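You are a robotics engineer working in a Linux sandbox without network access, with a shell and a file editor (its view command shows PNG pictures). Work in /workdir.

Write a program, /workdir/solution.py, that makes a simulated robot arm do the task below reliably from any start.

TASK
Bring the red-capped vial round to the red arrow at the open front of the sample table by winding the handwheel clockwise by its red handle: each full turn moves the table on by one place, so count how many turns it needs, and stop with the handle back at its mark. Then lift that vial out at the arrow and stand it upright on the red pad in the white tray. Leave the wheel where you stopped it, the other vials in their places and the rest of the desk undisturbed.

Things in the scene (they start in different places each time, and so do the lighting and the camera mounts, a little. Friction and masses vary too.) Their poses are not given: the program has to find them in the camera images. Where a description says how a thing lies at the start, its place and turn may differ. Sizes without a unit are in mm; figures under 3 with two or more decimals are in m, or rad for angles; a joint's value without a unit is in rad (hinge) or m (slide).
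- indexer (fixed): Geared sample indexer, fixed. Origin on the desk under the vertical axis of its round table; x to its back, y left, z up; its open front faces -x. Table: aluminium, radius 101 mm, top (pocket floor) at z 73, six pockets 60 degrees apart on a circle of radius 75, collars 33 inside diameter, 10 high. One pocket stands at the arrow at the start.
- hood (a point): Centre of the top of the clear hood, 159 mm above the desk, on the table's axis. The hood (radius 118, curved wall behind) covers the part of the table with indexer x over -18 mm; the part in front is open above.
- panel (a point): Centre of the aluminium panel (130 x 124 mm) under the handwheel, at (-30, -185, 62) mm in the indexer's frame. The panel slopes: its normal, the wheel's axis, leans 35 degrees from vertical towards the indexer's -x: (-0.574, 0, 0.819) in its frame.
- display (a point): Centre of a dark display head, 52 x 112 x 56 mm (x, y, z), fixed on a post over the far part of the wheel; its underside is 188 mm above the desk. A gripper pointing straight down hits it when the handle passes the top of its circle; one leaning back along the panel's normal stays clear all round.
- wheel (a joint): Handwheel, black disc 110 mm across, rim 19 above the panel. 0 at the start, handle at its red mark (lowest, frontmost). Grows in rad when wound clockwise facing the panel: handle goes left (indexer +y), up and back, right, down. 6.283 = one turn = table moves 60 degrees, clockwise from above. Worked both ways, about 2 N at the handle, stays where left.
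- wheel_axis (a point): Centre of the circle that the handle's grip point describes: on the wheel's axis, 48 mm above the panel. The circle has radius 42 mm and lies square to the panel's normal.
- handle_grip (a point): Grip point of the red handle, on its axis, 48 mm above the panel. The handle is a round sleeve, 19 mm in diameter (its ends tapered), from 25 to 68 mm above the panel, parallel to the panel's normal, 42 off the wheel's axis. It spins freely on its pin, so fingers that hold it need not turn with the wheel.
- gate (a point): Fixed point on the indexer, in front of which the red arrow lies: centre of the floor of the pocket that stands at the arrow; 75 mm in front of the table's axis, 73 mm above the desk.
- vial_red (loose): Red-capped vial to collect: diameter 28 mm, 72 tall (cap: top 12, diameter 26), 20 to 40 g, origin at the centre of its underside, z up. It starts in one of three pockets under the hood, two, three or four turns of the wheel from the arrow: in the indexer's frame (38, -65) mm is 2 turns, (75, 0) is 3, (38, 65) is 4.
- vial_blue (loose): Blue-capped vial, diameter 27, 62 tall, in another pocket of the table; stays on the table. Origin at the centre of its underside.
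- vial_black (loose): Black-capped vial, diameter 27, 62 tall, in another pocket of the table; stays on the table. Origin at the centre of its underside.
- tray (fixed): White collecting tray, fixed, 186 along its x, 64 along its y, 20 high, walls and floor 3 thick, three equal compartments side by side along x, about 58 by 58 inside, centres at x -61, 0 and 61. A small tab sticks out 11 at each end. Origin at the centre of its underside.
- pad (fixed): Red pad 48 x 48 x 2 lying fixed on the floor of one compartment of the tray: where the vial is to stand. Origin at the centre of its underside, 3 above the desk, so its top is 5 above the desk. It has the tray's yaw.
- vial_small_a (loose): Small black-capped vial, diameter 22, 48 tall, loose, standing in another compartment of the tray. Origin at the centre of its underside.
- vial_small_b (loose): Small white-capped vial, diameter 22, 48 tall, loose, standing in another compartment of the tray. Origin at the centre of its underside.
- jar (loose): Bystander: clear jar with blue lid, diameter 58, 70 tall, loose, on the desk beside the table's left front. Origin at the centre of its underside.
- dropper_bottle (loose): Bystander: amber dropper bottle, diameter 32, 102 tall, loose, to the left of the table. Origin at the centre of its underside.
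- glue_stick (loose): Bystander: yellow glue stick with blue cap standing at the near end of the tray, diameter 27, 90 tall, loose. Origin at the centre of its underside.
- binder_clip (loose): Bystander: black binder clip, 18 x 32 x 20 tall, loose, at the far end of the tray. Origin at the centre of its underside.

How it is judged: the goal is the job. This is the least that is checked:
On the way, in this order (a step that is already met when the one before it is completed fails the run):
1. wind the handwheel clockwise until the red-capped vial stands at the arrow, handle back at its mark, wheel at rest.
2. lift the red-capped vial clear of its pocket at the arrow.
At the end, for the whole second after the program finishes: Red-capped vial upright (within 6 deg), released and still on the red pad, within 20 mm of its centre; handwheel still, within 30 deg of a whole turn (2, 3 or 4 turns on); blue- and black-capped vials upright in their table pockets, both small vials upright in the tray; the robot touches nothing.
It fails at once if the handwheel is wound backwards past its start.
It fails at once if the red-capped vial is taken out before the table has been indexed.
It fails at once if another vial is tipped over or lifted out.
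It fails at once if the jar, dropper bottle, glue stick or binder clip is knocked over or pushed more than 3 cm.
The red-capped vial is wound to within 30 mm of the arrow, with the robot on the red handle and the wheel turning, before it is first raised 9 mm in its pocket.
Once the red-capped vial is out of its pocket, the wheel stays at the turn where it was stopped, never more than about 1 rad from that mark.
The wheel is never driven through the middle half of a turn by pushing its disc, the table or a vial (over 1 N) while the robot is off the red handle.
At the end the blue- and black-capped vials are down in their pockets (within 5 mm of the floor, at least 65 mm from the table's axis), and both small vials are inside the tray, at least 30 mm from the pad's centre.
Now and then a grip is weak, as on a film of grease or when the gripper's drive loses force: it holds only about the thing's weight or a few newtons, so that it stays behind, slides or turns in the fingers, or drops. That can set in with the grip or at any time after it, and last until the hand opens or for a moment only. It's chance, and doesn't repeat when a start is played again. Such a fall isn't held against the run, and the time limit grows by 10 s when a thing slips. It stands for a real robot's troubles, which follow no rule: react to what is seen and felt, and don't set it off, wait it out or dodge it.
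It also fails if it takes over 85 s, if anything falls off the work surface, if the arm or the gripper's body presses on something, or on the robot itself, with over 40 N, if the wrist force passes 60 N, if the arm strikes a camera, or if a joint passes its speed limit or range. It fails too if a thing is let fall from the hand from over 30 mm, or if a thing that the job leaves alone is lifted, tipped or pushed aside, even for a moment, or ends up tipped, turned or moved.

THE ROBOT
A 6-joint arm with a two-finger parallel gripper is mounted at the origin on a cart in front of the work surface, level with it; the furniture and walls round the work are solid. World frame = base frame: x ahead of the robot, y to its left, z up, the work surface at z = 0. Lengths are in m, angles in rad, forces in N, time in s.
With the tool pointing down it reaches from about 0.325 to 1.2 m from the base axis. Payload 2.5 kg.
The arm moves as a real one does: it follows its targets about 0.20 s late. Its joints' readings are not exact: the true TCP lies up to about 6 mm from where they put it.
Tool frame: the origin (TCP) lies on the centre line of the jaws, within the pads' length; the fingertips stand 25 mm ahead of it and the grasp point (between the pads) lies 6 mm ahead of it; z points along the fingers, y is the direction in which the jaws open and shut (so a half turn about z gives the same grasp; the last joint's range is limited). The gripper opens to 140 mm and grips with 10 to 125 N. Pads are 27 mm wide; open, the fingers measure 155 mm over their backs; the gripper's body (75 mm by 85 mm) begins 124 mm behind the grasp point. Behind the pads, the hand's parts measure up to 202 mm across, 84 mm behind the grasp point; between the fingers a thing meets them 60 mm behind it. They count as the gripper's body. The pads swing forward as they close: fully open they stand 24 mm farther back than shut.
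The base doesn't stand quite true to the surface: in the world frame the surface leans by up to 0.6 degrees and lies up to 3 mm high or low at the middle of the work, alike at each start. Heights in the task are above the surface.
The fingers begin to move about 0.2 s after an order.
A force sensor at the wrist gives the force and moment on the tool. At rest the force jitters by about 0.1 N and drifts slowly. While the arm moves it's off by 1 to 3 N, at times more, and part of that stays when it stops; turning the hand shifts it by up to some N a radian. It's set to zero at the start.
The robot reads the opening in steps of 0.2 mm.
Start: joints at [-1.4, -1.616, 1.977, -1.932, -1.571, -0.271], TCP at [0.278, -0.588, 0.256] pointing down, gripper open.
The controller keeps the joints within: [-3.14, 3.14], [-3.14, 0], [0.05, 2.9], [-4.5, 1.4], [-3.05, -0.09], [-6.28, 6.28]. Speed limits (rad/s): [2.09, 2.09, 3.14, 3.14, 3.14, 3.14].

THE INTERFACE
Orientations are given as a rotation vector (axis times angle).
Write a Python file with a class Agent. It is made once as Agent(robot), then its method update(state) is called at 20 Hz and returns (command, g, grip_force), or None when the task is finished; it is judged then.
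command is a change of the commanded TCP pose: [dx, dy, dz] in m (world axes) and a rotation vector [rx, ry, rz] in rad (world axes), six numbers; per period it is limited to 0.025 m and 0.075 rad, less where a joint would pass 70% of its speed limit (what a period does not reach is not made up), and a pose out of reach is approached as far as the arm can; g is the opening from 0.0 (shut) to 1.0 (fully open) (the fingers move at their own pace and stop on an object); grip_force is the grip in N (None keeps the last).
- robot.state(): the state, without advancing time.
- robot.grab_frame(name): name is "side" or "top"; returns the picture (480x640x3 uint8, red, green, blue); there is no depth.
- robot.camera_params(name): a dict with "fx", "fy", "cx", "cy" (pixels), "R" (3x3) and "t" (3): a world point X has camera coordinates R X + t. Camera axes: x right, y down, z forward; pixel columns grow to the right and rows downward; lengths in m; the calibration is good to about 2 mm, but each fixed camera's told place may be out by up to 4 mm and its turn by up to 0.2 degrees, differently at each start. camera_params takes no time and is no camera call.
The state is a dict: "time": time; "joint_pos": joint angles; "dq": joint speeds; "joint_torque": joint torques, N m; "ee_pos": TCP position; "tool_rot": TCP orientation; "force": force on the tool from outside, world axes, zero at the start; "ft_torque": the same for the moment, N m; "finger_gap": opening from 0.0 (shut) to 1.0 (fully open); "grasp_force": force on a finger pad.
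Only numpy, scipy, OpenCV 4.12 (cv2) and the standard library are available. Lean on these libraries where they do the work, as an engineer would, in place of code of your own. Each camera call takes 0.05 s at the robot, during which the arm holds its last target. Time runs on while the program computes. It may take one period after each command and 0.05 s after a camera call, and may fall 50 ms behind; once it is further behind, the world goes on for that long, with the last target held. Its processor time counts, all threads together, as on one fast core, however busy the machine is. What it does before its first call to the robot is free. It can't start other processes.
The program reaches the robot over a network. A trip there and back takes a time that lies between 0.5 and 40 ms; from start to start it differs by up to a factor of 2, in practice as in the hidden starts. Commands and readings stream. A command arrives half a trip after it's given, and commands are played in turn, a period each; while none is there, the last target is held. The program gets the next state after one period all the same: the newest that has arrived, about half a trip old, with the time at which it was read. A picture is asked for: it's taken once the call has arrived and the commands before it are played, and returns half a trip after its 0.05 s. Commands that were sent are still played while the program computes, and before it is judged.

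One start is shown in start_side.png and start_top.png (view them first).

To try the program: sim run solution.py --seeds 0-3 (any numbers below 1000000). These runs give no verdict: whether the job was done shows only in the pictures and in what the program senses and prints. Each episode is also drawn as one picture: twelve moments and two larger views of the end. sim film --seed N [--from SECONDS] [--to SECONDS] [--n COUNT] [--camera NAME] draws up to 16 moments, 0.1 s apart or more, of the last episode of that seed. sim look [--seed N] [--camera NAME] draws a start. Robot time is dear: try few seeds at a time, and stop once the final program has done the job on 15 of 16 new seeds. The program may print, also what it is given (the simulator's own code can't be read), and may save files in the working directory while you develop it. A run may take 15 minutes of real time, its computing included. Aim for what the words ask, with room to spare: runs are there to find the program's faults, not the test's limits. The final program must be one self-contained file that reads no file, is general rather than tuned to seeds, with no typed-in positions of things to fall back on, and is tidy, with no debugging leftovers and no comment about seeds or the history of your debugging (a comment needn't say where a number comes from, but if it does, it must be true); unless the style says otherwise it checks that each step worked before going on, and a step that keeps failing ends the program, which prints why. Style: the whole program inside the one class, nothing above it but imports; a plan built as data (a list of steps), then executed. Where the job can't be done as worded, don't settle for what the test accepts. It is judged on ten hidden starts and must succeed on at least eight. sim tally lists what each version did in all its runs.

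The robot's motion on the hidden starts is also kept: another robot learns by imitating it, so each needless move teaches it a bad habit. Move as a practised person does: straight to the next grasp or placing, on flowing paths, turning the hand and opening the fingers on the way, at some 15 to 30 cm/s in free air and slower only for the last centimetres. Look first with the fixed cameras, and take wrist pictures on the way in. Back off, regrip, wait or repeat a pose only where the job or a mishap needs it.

View /workdir/start_side.png

View /workdir/start_top.png

```bash
cd /workdir; ls -la; sim --help; sim run --help; sim look --help; sim film --help; python3 -c "import numpy, scipy, cv2; print(numpy.__version__, scipy.__version__, cv2.__version__)"; nproc
```

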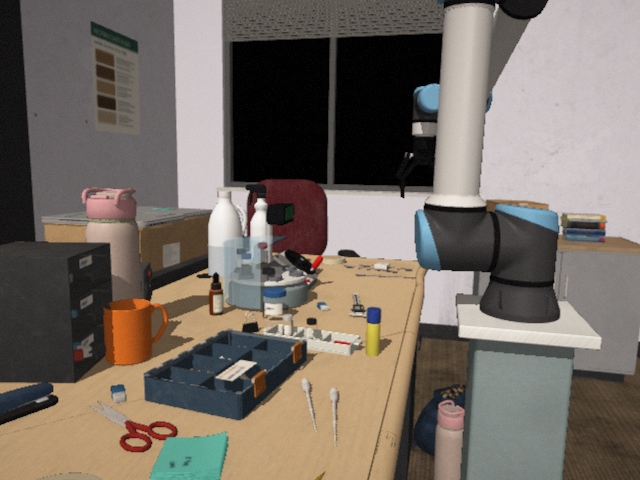

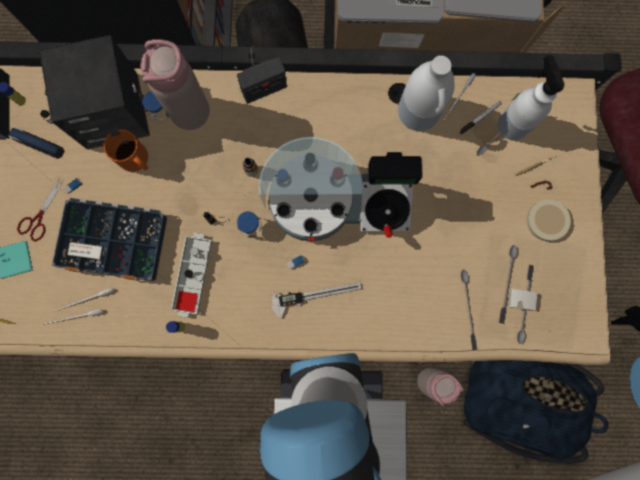

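```text
total 848
drwxr-xr-x  3 agent agent   4096 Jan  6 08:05 .
drwxr-xr-x 23 root  root    4096 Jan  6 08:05 ..
drwxr-xr-x  2 agent agent   4096 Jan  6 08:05 pics
-rw-r--r--  1 agent agent 475266 Jan  1  1970 start_side.png
-rw-r--r--  1 agent agent 373174 Jan  1  1970 start_top.png
usage: sim [-h] {run,look,film,tally} ...

positional arguments:
  {run,look,film,tally}

options:
  -h, --help            show this help message and exit
usage: sim run [-h] [--seeds SEEDS] [--film] program

positional arguments:
  program

options:
  -h, --help     show this help message and exit
  --seeds SEEDS
  --film
usage: sim look [-h] [--seed SEED] [--camera CAMERA]

options:
  -h, --help       show this help message and exit
  --seed SEED
  --camera CAMERA
usage: sim film [-h] [--seed SEED] [--from START] [--to STOP] [--n N]
                [--camera CAMERA]

options:
  -h, --help       show this help message and exit
  --seed SEED
  --from START
  --to STOP
  --n N
  --camera CAMERA
2.3.5 1.16.1 4.12.0
4
```

```bash
cd /workdir; mkdir -p data; cat > probe.py <<'E'
import numpy as np, cv2, pickle, time, os
class Agent:
    def __init__(s, robot):
        s.r=robot
        d={'state':robot.state()}
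        for n in ('top','side'):
            d[n]=robot.grab_frame(n); d[n+'_p']=robot.camera_params(n)
        print(d['state'],d['top_p'],d['side_p'])
        k=len(os.listdir('/workdir/data'))
        pickle.dump(d,open('/workdir/data/p%d.pkl'%k,'wb'))
    def update(s,st): return None
E
sim run probe.py --seeds 0; ls data pics; sim look --seed 1 --camera top; sim look --seed 2; ls pics
```

```text
seed 0: ran (1.43 s)
  peaks (forces smoothed over 0.04 s; joint_speed as a share of its limit): {'wrist_N': 0.04, 'joint_speed': 0.0}
  printed:
    {'time': 0.0, 'joint_pos': array([-1.40000169, -1.6163007 ,  1.97740303, -1.93189948, -1.57079954,
           -0.27100413]), 'dq': array([ 0.00031868, -0.00022176, -0.0003194 , -0.00067407, -0.00087826,
           -0.00036312]), 'joint_torque': array([-3.11474329e-01, -3.95899002e+01, -4.47441474e+01, -4.28453315e+00,
           -4.17930373e-03,  2.62051440e-03]), 'ee_pos': array([ 0.27791505, -0.58760442,  0.25621201]), 'tool_rot': array([ 2.65419375e+00, -1.68072679e+00, -2.87587785e-06]), 'force': array([0., 0., 0.]), 'ft_torque': array([-4.19650224e-05, -5.90461272e-04,  3.57176164e-04]), 'grasp_force': 0.0, 'finger_gap': 1.0005} {'fx': 581.6895606950545, 'fy': 581.6895606950545, 'cx': 320.275897276844, 'cy': 237.3370913958286, 'R': array([[ 0.00405285, -0.99998307, -0.00417537],
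           [-0.98909806, -0.00339403, -0.14721922],
           [ 0.14720256,  0.0047265 , -0.98909507]]), 't': array([0.06834495, 0.52963331, 1.38126812])} {'fx': 505.8730540183528, 'fy': 505.8730540183528, 'cx': 323.9841577108935, 'cy': 242.88146207750697, 'R': array([[-0.96979256, -0.24320047, -0.01886589],
           [-0.02033644,  0.15768084, -0.9872807 ],
           [ 0.24308192, -0.95707381, -0.15786354]]), 't': array([0.49407745, 0.14662441, 1.2794254 ])}
1 run
data:
p0.pkl

pics:
picture: /workdir/pics/look_1.png
picture: /workdir/pics/look_2.png
look_1.png
look_2.png
```

```bash
cd /workdir; sim run probe.py --seeds 1-11 | grep -E "seed|run"; cat > v.py <<'E'
import pickle,cv2,numpy as np,glob
D=[pickle.load(open('data/p%d.pkl'%k,'rb')) for k in range(12)]
for n in ('top','side'):
    for d in D:
        p=d[n+'_p']; print(n,(-p['R'].T@p['t']).round(3),round(p['fx'],1),p['R'][2].round(3))
    ims=[d[n][:,:,::-1] for d in D]
    cv2.imwrite('pics/all_%s.png'%n,np.vstack([np.hstack(ims[i*3:i*3+3]) for i in range(4)]))
E
python3 v.py
```

View /workdir/pics/all_top.png

View /workdir/pics/all_side.png

```text
seed 1: ran (1.43 s)
seed 2: ran (1.43 s)
seed 3: ran (1.43 s)
seed 4: ran (1.43 s)
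seed 5: ran (1.43 s)
seed 6: ran (1.43 s)
seed 7: ran (1.42 s)
seed 8: ran (1.43 s)
seed 9: ran (1.43 s)
seed 10: ran (1.44 s)
seed 11: ran (1.42 s)
11 run
top [0.32  0.064 1.444] 581.7 [ 0.147  0.005 -0.989]
top [0.323 0.052 1.441] 581.7 [ 0.123 -0.002 -0.992]
top [0.307 0.045 1.468] 581.7 [ 0.142  0.009 -0.99 ]
top [0.324 0.051 1.439] 581.7 [ 0.149 -0.003 -0.989]
top [0.322 0.045 1.463] 581.7 [ 0.13   0.01  -0.991]
top [0.307 0.032 1.468] 581.7 [ 0.139  0.012 -0.99 ]
top [0.298 0.051 1.468] 581.7 [ 0.154  0.002 -0.988]
top [0.297 0.059 1.458] 581.7 [ 0.158 -0.008 -0.987]
top [0.324 0.062 1.438] 581.7 [ 0.128 -0.021 -0.992]
top [0.294 0.045 1.464] 581.7 [ 0.157  0.02  -0.987]
top [0.31  0.049 1.471] 581.7 [ 0.14  -0.009 -0.99 ]
top [0.3   0.05  1.439] 581.7 [ 0.165  0.007 -0.986]
side [0.171 1.322 0.356] 505.9 [ 0.243 -0.957 -0.158]
side [0.189 1.327 0.379] 505.9 [ 0.225 -0.957 -0.181]
side [0.193 1.32  0.374] 505.9 [ 0.246 -0.955 -0.168]
side [0.178 1.329 0.38 ] 505.9 [ 0.25  -0.954 -0.166]
side [0.171 1.317 0.37 ] 505.9 [ 0.255 -0.951 -0.175]
side [0.175 1.314 0.379] 505.9 [ 0.247 -0.952 -0.183]
side [0.201 1.317 0.364] 505.9 [ 0.228 -0.958 -0.172]
side [0.2   1.331 0.372] 505.9 [ 0.239 -0.955 -0.176]
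side [0.173 1.301 0.349] 505.9 [ 0.249 -0.957 -0.151]
side [0.19  1.301 0.364] 505.9 [ 0.253 -0.951 -0.176]
side [0.186 1.34  0.355] 505.9 [ 0.233 -0.96  -0.155]
side [0.176 1.319 0.359] 505.9 [ 0.253 -0.955 -0.153]
```

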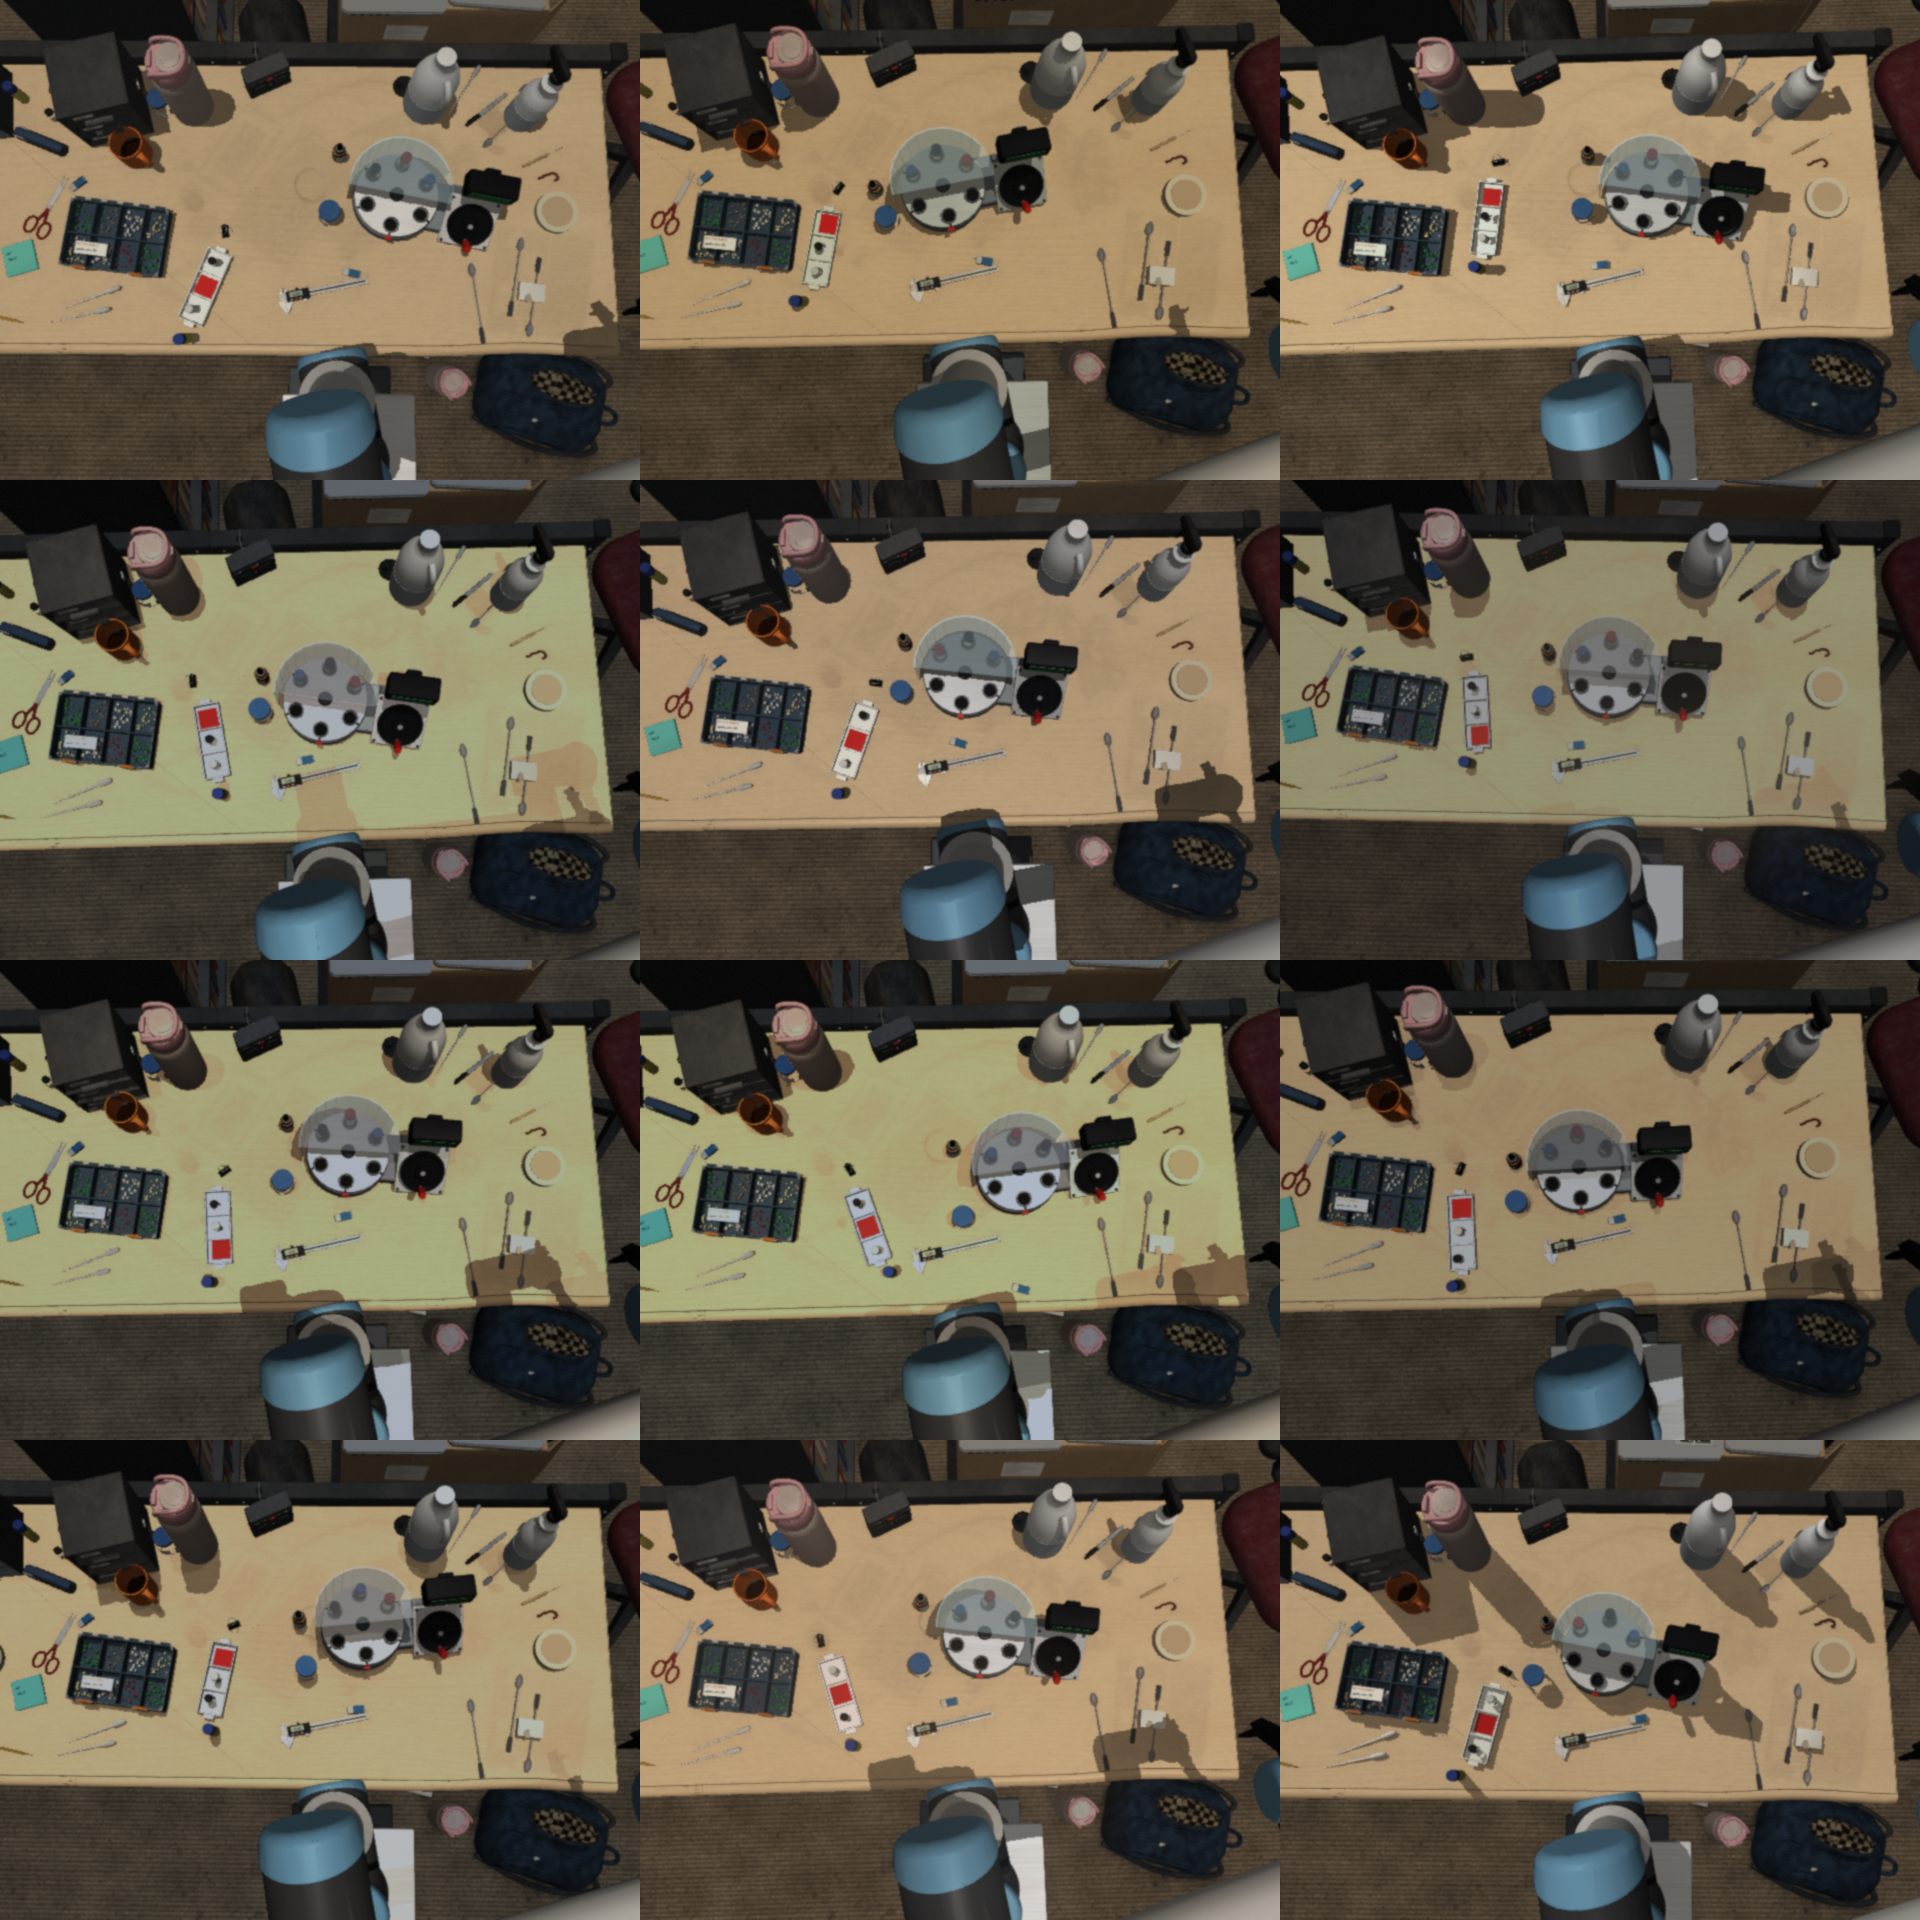

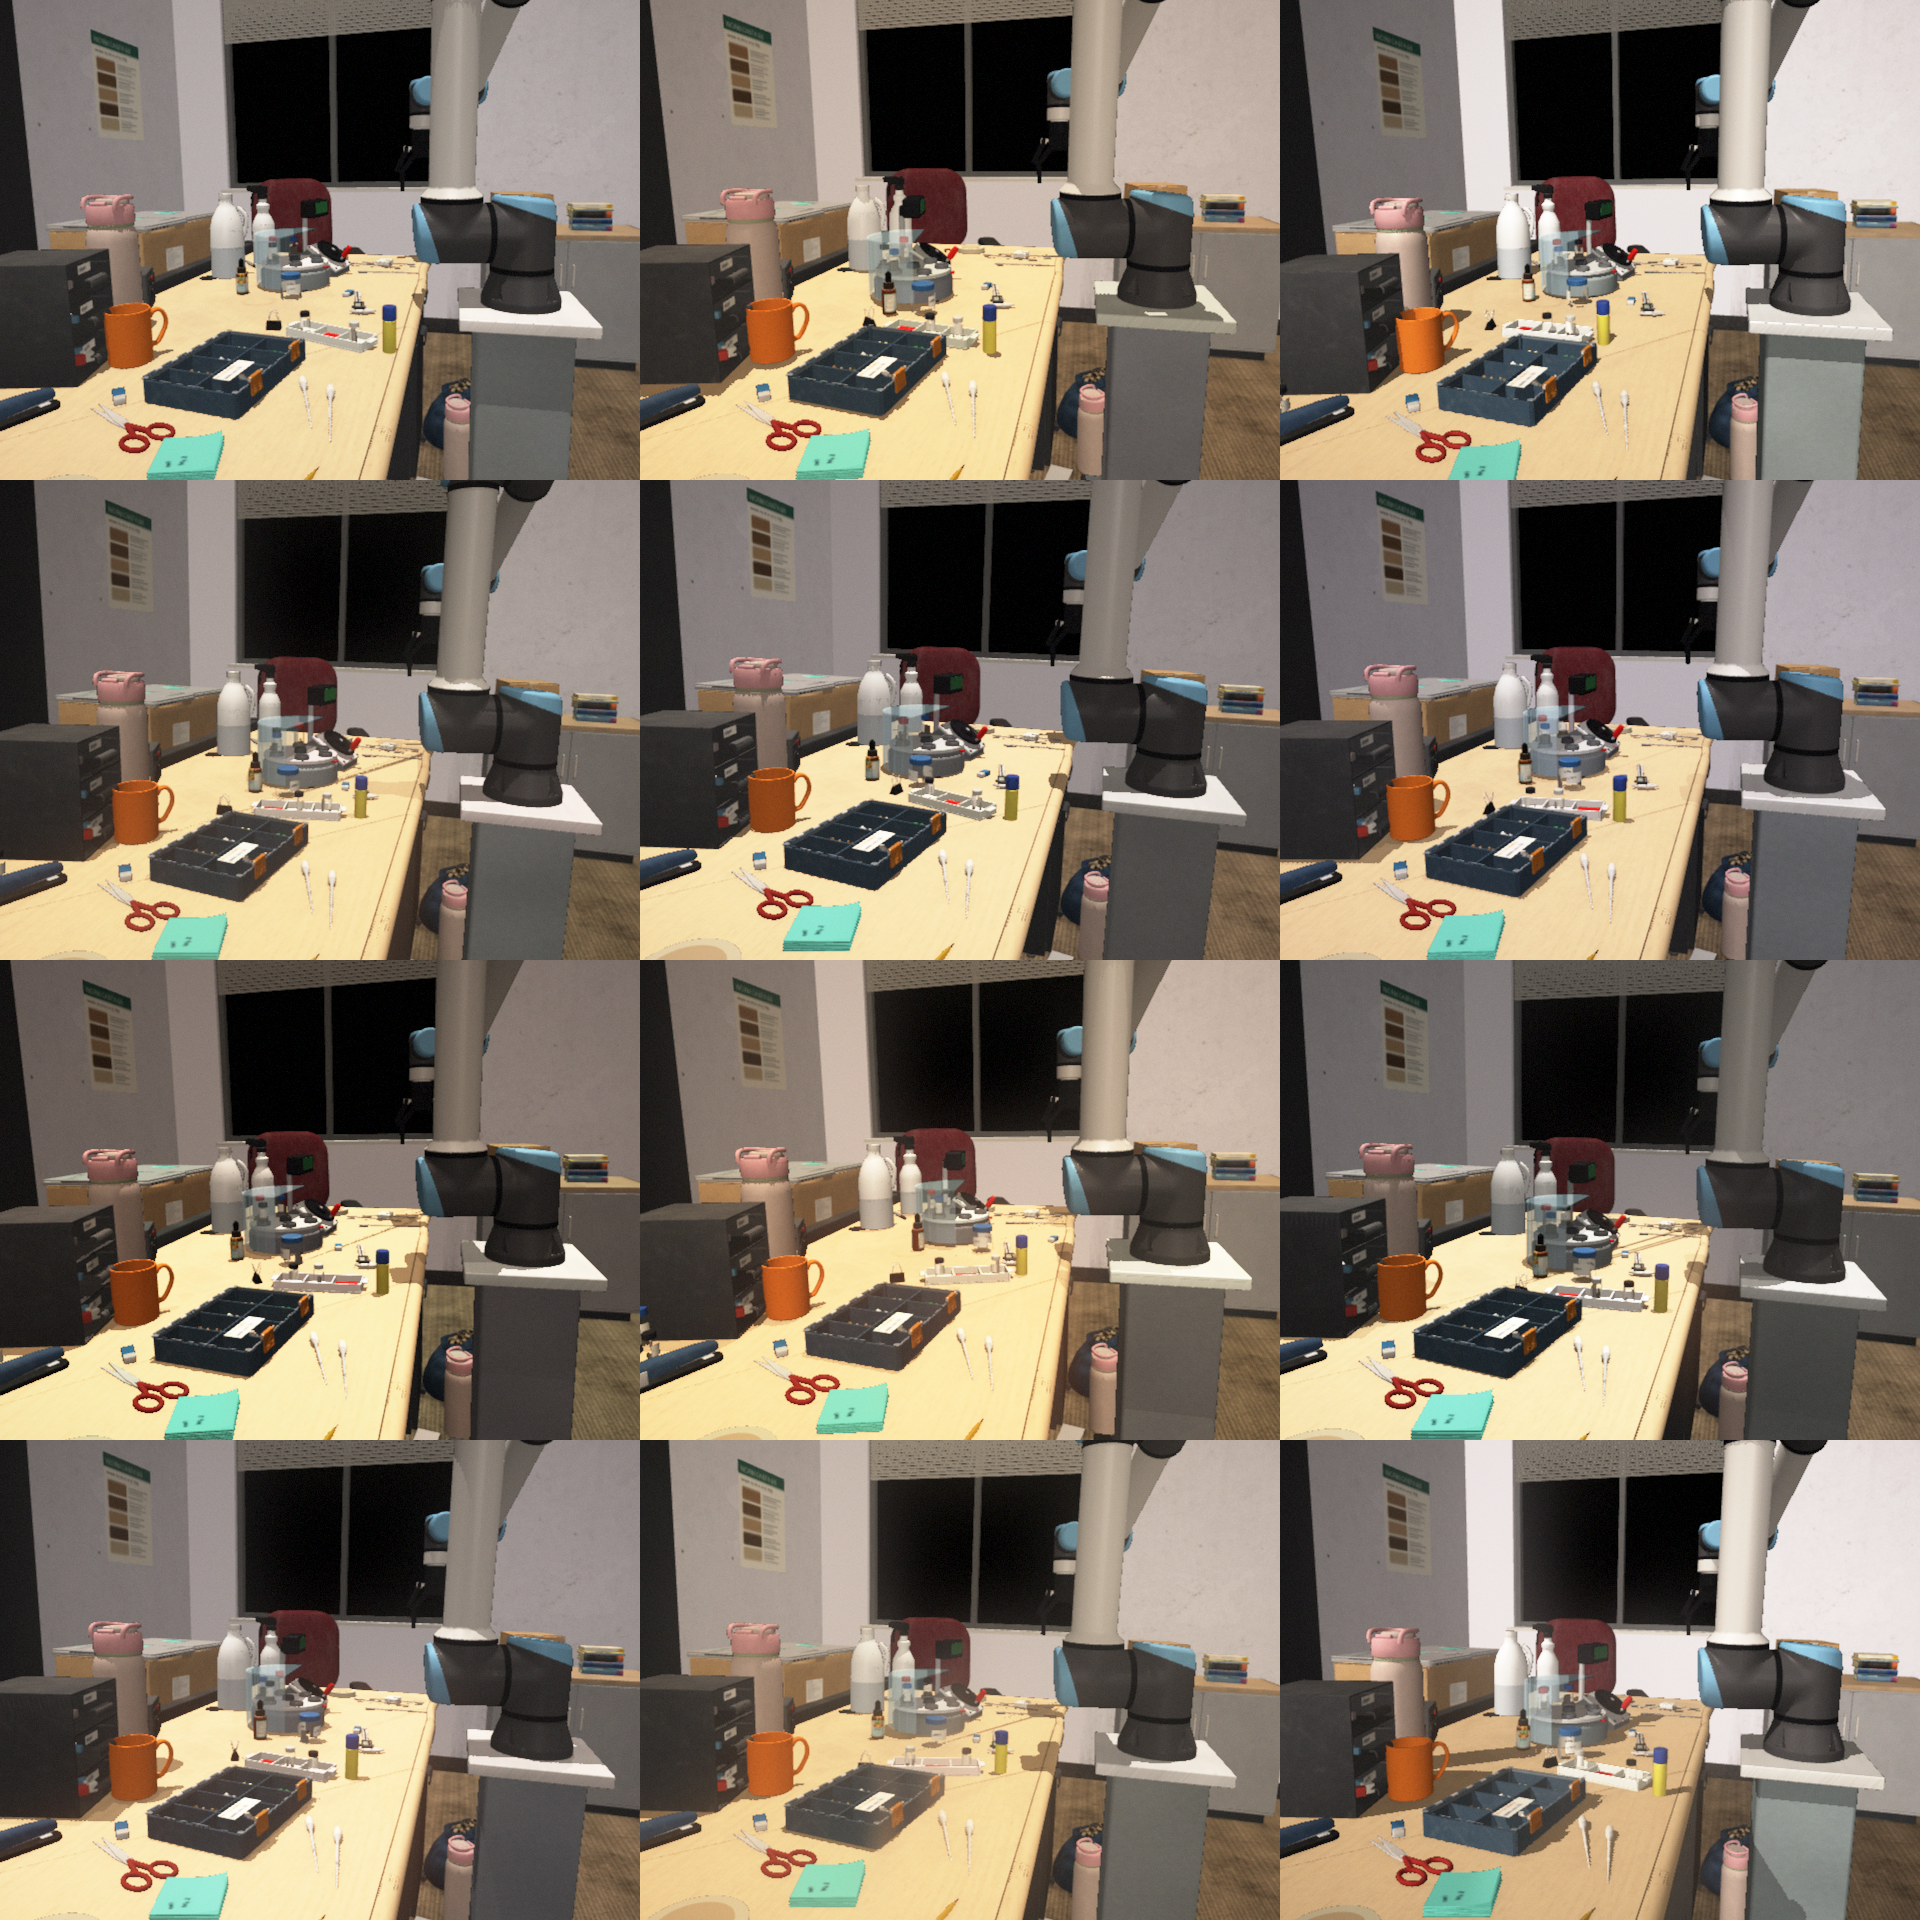

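```bash
cd /workdir; cat > v2.py <<'E'
import pickle,cv2,numpy as np,glob
D=[pickle.load(open('data/p%d.pkl'%k,'rb')) for k in range(12)]
C=[(430,195),(335,180),(400,195),(360,215),(360,195),(360,195),(380,195),(410,200),(330,200),(390,180),(380,195),(360,210)]
ims=[]
for d,c in zip(D,C):
    im=d['top'][c[1]-70:c[1]+70,c[0]-100:c[0]+100,::-1]
    ims.append(cv2.resize(im,None,fx=5,fy=5,interpolation=cv2.INTER_CUBIC))
cv2.imwrite('pics/z1.png',np.vstack([np.hstack([ims[0],ims[1]]),np.hstack([ims[5],ims[8]])]))
ims=[]
for k in (0,1,5,8):
    im=D[k]['side'][190:330,200:400,::-1]
    ims.append(cv2.resize(im,None,fx=5,fy=5,interpolation=cv2.INTER_CUBIC))
cv2.imwrite('pics/z2.png',np.vstack([np.hstack(ims[:2]),np.hstack(ims[2:])]))
E
python3 v2.py
```

View /workdir/pics/z1.png

View /workdir/pics/z2.png

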